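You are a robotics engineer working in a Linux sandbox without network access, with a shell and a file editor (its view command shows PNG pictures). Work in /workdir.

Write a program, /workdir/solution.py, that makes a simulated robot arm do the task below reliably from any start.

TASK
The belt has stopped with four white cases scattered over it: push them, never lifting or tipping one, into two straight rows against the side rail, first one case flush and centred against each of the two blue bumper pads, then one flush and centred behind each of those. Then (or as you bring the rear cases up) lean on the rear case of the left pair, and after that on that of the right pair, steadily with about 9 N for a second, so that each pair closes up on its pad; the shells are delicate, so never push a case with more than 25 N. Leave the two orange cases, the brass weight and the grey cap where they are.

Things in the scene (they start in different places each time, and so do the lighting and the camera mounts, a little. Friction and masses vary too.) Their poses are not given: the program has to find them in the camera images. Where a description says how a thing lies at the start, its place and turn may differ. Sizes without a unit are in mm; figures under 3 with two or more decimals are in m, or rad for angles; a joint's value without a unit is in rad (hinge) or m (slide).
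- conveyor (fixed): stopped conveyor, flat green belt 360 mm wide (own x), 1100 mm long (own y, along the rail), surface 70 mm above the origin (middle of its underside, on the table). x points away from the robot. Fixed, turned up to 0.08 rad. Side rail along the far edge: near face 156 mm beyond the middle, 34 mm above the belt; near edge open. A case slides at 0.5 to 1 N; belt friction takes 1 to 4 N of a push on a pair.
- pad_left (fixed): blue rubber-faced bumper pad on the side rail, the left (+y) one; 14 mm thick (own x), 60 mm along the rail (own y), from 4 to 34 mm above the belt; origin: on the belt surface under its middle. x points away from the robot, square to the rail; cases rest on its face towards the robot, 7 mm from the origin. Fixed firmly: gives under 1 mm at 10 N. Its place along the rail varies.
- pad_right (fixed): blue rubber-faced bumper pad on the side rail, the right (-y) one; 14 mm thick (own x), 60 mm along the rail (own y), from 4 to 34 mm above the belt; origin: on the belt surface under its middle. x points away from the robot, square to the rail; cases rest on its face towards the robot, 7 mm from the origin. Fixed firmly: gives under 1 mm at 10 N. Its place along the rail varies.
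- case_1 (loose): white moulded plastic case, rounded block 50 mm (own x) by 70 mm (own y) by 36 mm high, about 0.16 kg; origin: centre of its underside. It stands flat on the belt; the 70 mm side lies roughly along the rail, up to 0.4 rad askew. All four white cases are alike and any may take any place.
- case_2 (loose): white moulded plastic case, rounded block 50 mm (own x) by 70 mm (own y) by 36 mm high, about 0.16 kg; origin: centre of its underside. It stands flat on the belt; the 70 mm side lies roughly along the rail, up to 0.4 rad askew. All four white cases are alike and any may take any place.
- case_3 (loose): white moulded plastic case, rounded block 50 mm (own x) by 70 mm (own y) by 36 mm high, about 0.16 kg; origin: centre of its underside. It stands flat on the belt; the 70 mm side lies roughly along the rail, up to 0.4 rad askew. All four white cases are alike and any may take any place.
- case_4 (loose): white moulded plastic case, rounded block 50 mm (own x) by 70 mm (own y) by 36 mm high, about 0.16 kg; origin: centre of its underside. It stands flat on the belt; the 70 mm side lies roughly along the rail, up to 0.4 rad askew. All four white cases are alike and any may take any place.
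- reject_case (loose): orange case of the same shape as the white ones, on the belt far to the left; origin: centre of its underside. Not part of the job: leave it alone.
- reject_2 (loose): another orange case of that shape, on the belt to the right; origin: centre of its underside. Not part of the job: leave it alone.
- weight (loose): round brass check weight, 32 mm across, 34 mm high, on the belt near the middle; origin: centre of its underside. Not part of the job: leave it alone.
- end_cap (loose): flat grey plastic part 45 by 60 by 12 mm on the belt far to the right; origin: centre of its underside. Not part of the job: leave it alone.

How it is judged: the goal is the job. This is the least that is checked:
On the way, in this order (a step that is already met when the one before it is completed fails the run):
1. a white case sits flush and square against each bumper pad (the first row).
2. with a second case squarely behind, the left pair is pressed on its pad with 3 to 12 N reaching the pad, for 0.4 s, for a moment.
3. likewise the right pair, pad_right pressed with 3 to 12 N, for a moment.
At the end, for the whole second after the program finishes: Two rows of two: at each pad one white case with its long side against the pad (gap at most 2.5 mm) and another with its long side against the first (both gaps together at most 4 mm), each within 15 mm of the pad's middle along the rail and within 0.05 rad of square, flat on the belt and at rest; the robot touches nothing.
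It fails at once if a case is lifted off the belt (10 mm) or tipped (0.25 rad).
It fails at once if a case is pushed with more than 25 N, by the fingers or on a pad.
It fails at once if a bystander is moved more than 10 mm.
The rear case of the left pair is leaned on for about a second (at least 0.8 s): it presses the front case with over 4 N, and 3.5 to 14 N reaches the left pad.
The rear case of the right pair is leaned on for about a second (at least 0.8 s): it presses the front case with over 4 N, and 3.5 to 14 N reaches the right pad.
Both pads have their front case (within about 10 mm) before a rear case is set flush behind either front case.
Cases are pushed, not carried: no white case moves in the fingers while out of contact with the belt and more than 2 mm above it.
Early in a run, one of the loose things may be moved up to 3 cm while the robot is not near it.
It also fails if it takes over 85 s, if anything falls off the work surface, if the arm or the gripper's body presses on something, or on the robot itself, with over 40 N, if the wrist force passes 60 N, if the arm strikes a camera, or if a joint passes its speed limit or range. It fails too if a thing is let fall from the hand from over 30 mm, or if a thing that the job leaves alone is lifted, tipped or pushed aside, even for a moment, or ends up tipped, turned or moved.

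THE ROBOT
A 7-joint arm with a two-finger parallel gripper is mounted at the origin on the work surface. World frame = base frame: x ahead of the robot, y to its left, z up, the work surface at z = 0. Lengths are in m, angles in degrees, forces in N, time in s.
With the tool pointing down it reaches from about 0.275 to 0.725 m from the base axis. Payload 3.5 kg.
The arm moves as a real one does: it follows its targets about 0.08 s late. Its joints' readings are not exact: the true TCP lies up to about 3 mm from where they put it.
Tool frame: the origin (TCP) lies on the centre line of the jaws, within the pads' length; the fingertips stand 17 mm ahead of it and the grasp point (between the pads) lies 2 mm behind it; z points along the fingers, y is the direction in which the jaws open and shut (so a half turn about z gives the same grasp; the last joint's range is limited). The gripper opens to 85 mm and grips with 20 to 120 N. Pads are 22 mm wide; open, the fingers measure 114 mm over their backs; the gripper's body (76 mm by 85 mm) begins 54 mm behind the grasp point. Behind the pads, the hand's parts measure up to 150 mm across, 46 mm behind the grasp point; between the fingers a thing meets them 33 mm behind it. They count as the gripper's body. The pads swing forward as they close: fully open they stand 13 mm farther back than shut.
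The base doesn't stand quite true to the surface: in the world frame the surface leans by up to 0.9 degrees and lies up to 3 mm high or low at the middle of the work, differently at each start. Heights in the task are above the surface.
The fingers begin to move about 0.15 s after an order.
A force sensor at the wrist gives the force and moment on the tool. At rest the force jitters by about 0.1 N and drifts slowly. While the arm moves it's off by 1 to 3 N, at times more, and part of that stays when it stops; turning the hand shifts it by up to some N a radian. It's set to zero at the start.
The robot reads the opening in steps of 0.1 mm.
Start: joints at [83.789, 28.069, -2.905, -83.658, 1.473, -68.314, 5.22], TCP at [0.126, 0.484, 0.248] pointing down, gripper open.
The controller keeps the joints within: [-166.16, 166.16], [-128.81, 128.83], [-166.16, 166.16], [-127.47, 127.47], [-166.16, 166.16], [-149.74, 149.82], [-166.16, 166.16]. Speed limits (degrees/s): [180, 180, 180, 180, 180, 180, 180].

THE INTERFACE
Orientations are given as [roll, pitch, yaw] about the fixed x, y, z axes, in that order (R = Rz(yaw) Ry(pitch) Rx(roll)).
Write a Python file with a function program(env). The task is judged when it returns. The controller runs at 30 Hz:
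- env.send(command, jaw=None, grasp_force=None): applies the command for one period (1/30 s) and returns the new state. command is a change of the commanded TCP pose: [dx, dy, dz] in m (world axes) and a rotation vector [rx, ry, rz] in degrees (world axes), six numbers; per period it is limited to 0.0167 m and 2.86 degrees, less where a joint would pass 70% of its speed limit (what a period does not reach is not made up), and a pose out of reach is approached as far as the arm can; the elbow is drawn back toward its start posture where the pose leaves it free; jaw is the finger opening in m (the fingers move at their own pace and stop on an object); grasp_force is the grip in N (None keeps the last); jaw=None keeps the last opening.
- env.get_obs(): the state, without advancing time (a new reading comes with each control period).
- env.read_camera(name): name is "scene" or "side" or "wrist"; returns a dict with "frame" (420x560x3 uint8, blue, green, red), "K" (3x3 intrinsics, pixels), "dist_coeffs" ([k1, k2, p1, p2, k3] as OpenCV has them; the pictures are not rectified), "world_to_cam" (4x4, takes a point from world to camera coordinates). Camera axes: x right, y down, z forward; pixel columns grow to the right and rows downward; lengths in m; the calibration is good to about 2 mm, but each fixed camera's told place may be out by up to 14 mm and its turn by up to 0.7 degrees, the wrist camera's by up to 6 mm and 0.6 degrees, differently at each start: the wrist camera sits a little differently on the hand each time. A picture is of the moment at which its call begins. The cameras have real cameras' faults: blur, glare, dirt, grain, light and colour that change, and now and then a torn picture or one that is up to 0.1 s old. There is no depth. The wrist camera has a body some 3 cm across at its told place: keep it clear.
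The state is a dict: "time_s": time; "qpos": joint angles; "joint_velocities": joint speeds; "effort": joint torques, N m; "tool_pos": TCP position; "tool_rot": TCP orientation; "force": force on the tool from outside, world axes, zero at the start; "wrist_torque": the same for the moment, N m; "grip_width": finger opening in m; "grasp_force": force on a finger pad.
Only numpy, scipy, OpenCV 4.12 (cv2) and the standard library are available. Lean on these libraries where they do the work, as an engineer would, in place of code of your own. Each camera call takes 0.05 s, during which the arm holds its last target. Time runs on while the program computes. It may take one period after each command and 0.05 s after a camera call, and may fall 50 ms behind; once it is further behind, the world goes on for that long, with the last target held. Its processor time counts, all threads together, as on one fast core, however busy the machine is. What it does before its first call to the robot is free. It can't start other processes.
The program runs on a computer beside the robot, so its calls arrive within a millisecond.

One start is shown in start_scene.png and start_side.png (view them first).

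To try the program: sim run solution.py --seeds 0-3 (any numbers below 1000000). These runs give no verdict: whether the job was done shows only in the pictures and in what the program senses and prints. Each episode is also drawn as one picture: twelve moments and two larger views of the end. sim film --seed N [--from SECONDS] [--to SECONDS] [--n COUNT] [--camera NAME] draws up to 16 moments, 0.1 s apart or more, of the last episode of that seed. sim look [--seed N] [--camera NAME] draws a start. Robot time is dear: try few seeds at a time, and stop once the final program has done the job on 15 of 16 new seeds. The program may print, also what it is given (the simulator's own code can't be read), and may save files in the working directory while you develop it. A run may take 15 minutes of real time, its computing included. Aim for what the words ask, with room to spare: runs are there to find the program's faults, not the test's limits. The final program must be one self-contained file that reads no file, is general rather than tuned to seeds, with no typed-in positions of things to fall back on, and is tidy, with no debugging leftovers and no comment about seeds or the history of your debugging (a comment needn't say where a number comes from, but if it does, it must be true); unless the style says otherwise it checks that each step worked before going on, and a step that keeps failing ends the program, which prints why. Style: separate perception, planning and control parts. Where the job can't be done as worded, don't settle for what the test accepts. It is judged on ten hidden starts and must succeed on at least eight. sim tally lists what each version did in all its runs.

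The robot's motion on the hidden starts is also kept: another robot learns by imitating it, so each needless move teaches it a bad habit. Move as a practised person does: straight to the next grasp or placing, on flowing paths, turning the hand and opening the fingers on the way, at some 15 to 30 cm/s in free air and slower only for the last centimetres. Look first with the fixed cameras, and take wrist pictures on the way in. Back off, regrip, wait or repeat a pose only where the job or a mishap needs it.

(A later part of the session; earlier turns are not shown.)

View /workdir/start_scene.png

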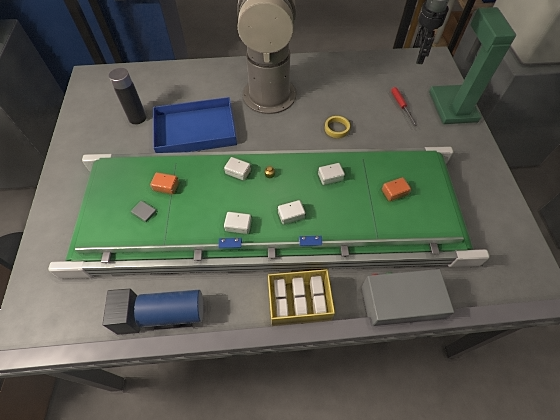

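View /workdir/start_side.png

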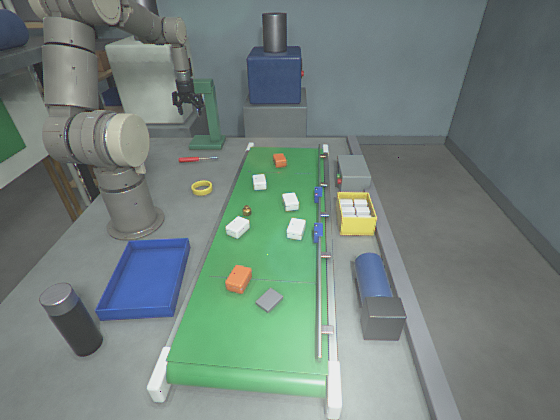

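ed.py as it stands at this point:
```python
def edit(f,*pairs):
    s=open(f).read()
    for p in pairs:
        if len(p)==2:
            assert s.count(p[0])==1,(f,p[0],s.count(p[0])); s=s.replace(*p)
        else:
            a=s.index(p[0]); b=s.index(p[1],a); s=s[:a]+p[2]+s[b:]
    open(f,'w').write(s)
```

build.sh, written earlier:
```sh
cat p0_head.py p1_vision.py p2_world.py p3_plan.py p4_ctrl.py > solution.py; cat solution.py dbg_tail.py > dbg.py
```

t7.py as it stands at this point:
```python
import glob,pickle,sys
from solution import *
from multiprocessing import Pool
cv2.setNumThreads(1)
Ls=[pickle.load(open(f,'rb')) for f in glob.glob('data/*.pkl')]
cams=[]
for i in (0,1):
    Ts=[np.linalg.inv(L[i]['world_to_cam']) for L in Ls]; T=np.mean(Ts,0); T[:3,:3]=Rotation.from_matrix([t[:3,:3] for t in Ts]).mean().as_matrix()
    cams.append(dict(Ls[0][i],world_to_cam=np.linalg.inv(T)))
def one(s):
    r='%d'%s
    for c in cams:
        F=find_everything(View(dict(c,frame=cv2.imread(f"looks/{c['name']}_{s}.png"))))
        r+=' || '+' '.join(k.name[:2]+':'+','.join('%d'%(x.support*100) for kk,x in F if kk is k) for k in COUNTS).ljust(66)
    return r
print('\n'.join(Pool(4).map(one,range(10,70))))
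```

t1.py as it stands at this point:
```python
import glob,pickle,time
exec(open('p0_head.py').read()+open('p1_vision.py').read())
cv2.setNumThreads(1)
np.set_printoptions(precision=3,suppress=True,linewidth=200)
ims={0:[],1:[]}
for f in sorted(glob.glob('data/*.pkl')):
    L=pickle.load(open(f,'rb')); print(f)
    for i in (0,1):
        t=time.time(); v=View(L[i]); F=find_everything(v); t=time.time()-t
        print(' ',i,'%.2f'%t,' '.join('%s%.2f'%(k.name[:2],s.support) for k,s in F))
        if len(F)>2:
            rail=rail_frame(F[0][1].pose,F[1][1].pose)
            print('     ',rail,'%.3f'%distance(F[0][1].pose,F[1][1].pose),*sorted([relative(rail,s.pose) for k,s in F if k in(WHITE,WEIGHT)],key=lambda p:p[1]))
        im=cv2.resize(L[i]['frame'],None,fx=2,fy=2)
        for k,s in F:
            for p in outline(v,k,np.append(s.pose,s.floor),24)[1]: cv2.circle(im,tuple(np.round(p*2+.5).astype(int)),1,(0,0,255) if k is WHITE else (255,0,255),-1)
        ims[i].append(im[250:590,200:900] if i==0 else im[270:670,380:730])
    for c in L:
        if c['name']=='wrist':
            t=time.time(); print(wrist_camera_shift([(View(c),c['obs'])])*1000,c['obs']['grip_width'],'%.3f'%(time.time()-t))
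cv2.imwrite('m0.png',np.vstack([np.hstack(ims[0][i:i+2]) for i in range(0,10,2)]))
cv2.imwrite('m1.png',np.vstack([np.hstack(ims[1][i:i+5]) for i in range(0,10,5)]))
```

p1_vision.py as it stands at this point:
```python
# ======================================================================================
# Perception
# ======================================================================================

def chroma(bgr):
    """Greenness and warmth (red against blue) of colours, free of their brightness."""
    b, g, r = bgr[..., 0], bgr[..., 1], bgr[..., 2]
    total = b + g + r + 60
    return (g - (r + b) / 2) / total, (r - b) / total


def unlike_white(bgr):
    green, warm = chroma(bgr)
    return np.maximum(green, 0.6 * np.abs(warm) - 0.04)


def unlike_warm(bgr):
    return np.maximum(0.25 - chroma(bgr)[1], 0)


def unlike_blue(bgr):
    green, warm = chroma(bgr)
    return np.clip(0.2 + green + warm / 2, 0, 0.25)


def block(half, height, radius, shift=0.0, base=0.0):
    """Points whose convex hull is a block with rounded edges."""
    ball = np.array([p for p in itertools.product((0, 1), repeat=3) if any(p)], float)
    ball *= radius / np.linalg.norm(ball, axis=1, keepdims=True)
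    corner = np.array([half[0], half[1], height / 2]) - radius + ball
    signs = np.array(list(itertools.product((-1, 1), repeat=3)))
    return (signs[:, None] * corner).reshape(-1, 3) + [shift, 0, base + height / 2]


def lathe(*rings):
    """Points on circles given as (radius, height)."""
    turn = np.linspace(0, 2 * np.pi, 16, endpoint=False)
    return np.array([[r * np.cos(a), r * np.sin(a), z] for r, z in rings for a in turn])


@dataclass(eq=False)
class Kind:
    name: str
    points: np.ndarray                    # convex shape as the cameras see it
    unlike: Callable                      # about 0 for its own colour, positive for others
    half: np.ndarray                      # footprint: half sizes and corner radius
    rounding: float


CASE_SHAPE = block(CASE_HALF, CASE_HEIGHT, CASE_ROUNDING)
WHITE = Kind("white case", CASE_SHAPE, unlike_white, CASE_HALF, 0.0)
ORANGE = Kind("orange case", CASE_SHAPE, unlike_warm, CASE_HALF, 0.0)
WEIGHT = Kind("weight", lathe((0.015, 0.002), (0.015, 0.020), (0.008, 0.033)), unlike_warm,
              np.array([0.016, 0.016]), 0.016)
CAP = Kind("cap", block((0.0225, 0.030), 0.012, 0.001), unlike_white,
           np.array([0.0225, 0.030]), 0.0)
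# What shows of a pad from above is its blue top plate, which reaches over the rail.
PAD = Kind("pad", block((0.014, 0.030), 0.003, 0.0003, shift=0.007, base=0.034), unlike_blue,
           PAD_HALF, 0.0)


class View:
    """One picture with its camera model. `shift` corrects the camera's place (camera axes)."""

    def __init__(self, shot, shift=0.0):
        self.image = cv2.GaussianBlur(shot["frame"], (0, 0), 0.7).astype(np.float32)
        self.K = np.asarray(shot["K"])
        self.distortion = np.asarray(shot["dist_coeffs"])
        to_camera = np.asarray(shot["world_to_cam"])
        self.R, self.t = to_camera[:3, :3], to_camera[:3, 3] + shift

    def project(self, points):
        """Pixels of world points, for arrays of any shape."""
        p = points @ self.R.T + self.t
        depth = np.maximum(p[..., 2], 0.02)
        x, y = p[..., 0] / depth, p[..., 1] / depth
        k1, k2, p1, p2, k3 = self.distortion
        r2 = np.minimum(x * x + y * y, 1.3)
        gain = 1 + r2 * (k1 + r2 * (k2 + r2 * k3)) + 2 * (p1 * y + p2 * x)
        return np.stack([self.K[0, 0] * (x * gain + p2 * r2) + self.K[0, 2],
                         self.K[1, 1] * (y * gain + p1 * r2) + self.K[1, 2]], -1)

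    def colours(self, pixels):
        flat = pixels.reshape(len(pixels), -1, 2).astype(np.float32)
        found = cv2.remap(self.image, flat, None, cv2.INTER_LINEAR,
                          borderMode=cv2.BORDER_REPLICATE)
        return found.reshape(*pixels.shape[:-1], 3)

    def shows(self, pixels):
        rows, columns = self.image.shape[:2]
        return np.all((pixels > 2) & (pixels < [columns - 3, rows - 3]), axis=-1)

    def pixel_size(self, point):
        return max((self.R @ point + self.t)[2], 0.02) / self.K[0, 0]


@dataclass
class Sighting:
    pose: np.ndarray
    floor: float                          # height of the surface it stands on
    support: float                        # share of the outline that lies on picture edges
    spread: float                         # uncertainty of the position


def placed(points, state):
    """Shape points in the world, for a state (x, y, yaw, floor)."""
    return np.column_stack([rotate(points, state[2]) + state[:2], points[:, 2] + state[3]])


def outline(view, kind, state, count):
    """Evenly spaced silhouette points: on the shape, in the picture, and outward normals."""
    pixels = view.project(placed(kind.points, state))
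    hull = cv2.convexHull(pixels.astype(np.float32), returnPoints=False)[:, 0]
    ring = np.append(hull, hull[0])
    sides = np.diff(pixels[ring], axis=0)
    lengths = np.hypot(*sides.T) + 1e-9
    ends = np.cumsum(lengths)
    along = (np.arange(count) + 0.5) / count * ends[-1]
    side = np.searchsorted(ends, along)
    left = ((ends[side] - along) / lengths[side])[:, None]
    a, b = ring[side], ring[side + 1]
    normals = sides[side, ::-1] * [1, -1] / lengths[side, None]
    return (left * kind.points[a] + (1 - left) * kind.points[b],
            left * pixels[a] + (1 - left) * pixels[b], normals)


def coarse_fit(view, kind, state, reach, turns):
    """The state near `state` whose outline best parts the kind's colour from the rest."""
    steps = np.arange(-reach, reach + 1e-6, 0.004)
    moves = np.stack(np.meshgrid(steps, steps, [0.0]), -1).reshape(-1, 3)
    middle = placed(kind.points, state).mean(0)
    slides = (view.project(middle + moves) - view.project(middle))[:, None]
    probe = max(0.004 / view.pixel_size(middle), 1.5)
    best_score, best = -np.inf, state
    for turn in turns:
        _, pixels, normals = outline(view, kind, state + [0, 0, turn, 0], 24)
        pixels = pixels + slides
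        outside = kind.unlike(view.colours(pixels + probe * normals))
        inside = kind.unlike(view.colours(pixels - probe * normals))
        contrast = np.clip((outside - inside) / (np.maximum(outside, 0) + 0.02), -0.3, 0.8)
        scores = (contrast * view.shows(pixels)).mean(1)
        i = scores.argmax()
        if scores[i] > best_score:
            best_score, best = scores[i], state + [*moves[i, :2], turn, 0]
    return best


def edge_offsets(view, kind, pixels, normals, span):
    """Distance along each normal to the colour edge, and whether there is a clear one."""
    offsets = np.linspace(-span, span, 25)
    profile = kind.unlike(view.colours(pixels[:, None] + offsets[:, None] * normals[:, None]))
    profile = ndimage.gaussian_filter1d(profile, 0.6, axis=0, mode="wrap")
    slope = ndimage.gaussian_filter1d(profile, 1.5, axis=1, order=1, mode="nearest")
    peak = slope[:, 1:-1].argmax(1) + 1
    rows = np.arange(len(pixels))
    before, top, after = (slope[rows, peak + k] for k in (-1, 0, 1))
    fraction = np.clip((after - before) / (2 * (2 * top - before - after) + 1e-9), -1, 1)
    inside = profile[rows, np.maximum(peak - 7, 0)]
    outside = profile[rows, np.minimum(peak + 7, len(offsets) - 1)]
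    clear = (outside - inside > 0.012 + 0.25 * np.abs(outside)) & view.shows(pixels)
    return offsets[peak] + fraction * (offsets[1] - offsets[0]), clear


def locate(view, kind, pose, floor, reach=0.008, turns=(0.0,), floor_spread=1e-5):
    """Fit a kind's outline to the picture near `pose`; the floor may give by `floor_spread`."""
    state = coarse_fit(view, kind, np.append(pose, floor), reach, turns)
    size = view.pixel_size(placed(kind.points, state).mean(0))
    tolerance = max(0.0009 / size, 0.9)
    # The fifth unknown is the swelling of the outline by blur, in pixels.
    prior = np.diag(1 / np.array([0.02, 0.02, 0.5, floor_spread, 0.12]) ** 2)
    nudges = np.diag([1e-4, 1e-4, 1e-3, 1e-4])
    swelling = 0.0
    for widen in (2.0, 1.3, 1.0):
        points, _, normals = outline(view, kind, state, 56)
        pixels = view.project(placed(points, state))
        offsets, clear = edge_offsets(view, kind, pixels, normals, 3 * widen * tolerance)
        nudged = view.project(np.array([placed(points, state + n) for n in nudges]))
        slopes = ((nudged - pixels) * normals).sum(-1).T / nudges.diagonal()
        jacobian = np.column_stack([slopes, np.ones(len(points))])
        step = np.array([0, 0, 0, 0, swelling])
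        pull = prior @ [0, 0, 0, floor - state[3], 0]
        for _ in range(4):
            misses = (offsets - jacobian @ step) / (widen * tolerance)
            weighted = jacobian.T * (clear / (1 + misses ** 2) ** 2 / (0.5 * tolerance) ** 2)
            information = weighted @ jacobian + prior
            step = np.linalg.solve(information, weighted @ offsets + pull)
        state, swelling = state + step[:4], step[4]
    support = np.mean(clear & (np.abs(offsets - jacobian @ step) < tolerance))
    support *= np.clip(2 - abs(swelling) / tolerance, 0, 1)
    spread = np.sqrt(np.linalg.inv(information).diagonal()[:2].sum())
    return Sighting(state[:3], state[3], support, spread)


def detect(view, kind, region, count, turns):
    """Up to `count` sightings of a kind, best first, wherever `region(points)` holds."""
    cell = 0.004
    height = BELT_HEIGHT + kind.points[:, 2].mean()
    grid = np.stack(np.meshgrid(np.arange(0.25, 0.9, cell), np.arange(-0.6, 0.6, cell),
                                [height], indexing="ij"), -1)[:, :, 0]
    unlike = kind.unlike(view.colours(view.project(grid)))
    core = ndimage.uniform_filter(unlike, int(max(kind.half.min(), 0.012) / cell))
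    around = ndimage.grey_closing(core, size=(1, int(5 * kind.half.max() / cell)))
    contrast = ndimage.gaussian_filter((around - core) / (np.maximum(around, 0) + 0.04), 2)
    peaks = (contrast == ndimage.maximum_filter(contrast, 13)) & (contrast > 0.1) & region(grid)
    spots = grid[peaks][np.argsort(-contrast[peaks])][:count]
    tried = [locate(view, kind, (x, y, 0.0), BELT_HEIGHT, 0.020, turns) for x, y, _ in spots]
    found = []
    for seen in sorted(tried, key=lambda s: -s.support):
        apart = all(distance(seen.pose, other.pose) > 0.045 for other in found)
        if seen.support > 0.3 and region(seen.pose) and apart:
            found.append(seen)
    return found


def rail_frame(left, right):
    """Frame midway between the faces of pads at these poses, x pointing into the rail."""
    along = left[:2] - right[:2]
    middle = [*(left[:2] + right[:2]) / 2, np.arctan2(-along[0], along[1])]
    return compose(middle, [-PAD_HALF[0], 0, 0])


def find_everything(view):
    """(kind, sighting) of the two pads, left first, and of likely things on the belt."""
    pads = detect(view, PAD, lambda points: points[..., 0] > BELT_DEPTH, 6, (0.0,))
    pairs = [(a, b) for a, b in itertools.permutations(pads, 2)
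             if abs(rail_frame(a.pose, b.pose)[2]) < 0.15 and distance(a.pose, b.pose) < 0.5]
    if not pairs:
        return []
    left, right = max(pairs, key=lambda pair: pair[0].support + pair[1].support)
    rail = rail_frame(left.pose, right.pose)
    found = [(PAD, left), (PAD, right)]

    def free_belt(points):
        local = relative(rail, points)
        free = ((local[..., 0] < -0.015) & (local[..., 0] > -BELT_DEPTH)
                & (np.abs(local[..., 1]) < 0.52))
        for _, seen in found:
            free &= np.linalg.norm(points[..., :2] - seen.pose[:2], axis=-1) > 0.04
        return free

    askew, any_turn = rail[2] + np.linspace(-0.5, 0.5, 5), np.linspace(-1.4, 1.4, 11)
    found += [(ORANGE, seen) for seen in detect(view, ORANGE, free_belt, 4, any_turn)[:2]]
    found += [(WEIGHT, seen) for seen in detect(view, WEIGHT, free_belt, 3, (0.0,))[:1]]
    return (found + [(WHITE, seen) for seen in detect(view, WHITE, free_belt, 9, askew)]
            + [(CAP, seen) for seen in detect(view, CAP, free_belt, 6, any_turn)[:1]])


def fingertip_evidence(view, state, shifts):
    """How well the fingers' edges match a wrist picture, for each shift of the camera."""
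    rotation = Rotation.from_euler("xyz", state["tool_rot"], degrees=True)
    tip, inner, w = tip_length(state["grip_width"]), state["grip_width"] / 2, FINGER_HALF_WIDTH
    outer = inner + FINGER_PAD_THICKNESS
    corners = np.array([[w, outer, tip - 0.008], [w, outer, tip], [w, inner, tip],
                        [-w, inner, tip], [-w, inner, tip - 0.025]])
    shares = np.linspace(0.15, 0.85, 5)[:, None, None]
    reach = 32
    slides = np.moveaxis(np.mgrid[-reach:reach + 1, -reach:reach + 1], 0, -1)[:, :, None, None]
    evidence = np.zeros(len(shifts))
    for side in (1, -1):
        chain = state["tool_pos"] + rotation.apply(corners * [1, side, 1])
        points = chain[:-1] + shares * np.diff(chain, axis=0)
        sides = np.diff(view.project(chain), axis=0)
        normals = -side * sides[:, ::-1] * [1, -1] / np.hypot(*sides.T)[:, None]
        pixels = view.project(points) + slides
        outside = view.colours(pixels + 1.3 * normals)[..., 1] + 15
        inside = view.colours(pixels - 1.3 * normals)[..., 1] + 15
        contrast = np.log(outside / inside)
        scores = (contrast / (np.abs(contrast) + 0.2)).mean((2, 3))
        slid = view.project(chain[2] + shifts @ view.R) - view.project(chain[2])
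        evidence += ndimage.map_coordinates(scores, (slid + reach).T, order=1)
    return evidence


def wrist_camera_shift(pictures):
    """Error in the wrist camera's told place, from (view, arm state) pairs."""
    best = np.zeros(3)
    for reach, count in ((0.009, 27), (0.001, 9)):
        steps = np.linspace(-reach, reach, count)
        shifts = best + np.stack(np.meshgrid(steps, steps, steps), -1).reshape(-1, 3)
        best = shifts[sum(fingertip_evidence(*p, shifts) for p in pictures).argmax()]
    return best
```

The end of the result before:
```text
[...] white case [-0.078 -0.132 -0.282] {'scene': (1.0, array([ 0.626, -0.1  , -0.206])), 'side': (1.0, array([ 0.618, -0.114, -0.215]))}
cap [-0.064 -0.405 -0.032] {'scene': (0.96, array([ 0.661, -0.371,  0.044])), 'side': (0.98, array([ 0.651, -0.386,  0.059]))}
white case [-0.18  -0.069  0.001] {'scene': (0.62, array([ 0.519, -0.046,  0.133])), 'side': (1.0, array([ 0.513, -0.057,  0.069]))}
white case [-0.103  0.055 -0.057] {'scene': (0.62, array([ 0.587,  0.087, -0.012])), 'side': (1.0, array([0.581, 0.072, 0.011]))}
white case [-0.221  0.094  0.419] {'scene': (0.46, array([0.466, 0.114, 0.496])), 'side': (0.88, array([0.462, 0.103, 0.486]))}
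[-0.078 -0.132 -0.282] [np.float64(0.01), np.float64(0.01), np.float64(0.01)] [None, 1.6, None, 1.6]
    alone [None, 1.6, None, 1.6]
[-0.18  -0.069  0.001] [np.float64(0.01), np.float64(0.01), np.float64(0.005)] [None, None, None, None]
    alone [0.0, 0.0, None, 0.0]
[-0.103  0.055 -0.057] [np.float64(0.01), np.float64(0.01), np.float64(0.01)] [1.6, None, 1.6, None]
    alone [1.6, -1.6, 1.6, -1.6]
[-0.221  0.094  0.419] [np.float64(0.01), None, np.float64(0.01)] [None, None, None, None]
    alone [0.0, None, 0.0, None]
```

```bash
cd /workdir; cat > t8.py <<'E'
exec(open('t7.py').read().split('def one')[0])
ims=[]
for i,s in [(0,21),(0,56),(0,32),(1,32),(0,45),(0,18),(0,35),(1,37),(0,26)]:
    c=cams[i]; fr=cv2.imread(f"looks/{c['name']}_{s}.png"); v=View(dict(c,frame=fr)); F=find_everything(v)
    if not F: F=[(PAD,x) for x in detect(v,PAD,lambda p:p[...,0]>BELT_DEPTH,12,(0,))]; print([(x.pose.round(2),x.support) for _,x in F])
    im=cv2.resize(fr,None,fx=3,fy=3)
    for k,x in F:
        for p in outline(v,k,np.append(x.pose,x.floor),24)[1]: cv2.circle(im,tuple(np.round(p*3+1).astype(int)),1,(0,0,255),-1)
    ims.append(im[390:810,560:1160])
cv2.imwrite('m0.png',np.vstack([np.hstack(ims[i:i+3]) for i in (0,3,6)]))
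E
python3 t8.py
```

View /workdir/m0.png

```text
[(array([ 0.69, -0.1 ,  0.01]), np.float64(0.5178571428571429))]
[(array([ 0.7 , -0.13,  0.07]), np.float64(0.75))]
```

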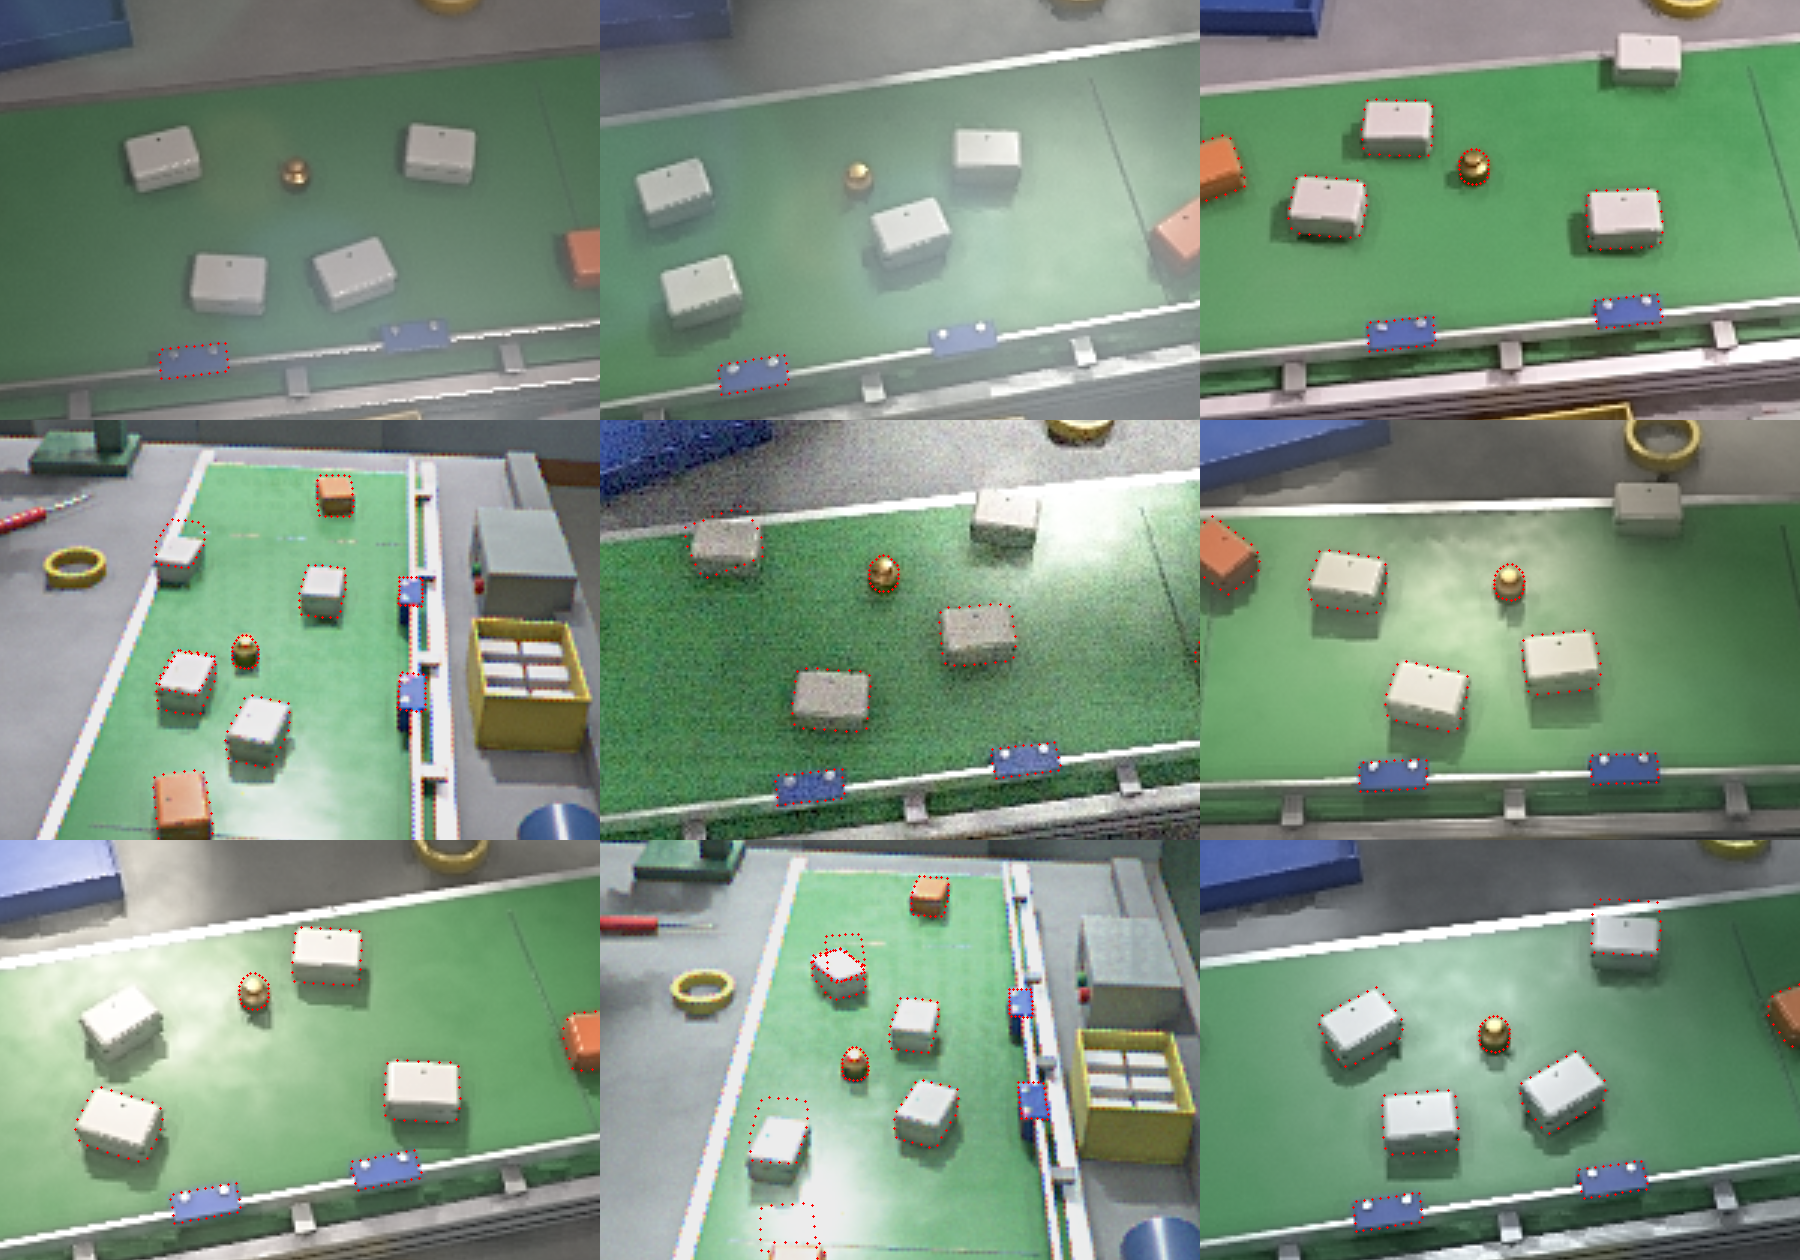

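```bash
cd /workdir; cat > t9.py <<'E'
exec(open('t7.py').read().split('def one')[0])
def one(s):
    r=[]
    for c in cams:
        F=find_everything(View(dict(c,frame=cv2.imread(f"looks/{c['name']}_{s}.png"))))
        w=[x.support for k,x in F if k is WHITE]+[0]*5
        r.append([w[3],w[4],min([x.support for k,x in F if k is PAD] or [0])])
    return r
A=np.array(Pool(4).map(one,range(10,70))); print(A.mean(0).round(2),'worst best-of-two 4th',np.sort(A[:,:,0].max(1))[:5].round(2),'5th max',np.sort(A[:,:,1].max(1))[-5:].round(2),'pad',np.sort(A[:,:,2],0)[:4].round(2).T)
err=[]
for L in Ls:
    w=World(merge_views(*[find_everything(View(c)) for c in L[:2]]))
    for t in w.cases:
        if len(t.spot.far)==2: err.append(distance(*[s.pose+w._correction(k,s.pose) for k,s in t.spot.far.items()]))
print(len(err),np.median(err)*1e3,(np.sort(err)[-6:]*1e3).round(1))
E
export OMP_NUM_THREADS=1; python3 t9.py; cp p1_vision.py p1.bak; python3 - <<'E'
from ed import edit
edit('p1_vision.py',("np.clip(0.2 + green + warm / 2, 0, 0.25)","np.clip(0.06 + green + warm / 2, -0.14, 0.11)"),
("def block(",'''def log_brightness(bgr):
    return np.log(bgr[..., 0] + bgr[..., 1] + bgr[..., 2] + 60)


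def block('''),
("        outside = kind.unlike(view.colours(pixels + probe","        i = scores",'''        colours = view.colours(np.array([pixels - probe * normals, pixels + probe * normals]))
        inside, outside = kind.unlike(colours)
        contrast = np.clip((outside - inside) / (np.maximum(outside, 0) + 0.02), -0.3, 0.6)
        shading = np.minimum(np.abs(np.subtract(*log_brightness(colours))), 0.3)
        scores = ((contrast + shading) * view.shows(pixels)).mean(1)
'''),
("def edge_offsets","def locate",'''def steepest(profiles, either_way=False):
    """Index of the steepest rise in each profile, and the values before and after it."""
    profiles = ndimage.gaussian_filter1d(profiles, 0.6, axis=0, mode="wrap")
    slope = ndimage.gaussian_filter1d(profiles, 1.5, axis=1, order=1, mode="nearest")
    if either_way:
        slope = np.abs(slope)
    peak = slope[:, 1:-1].argmax(1) + 1
    rows, last = np.arange(len(profiles)), profiles.shape[1] - 1
    before, top, after = (slope[rows, peak + k] for k in (-1, 0, 1))
    fraction = np.clip((after - before) / (2 * (2 * top - before - after) + 1e-9), -1, 1)
    return (peak + fraction, profiles[rows, np.maximum(peak - 7, 0)],
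            profiles[rows, np.minimum(peak + 7, last)])


def edge_offsets(view, kind, pixels, normals, span):
    """Distance along each normal to an edge, and its worth: colour first, else brightness."""
    offsets, spacing = np.linspace(-span, span, 25, retstep=True)
    colours = view.colours(pixels[:, None] + offsets[:, None] * normals[:, None])
    colour_index, inside, outside = steepest(kind.unlike(colours))
    by_colour = outside - inside > 0.01 + 0.18 * np.abs(outside)
    shade_index, inside, outside = steepest(log_brightness(colours), either_way=True)
    worth = np.where(by_colour, 1.0, 0.6 * (np.abs(outside - inside) > 0.12))
    index = np.where(by_colour, colour_index, shade_index)
    return index * spacing - span, worth * view.shows(pixels)


'''),
("offsets, clear = edge","offsets, worth = edge"),("(clear / (1","(worth / (1"),("np.mean(clear & (","np.mean(worth * ("))
E
sh build.sh; python3 t9.py; python3 t8.py
```

View /workdir/m0.png

```text
[[0.78 0.34 0.92]
 [0.88 0.41 0.84]] worst best-of-two 4th [0.48 0.64 0.68 0.7  0.77] 5th max [0.54 0.55 0.55 0.57 0.57] pad [[0.   0.   0.52 0.8 ]
 [0.38 0.38 0.64 0.68]]
40 1.5841331139554304 [ 3.   3.   3.1  3.4  4.  19.8]
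[[0.87 0.37 1.  ]
 [0.91 0.46 0.91]] worst best-of-two 4th [0.68 0.75 0.8  0.84 0.85] 5th max [0.59 0.59 0.6  0.63 0.66] pad [[0.95 0.96 0.96 0.98]
 [0.59 0.61 0.82 0.82]]
39 1.5297271461664703 [ 2.7  2.8  3.1  3.4  3.5 19. ]
```

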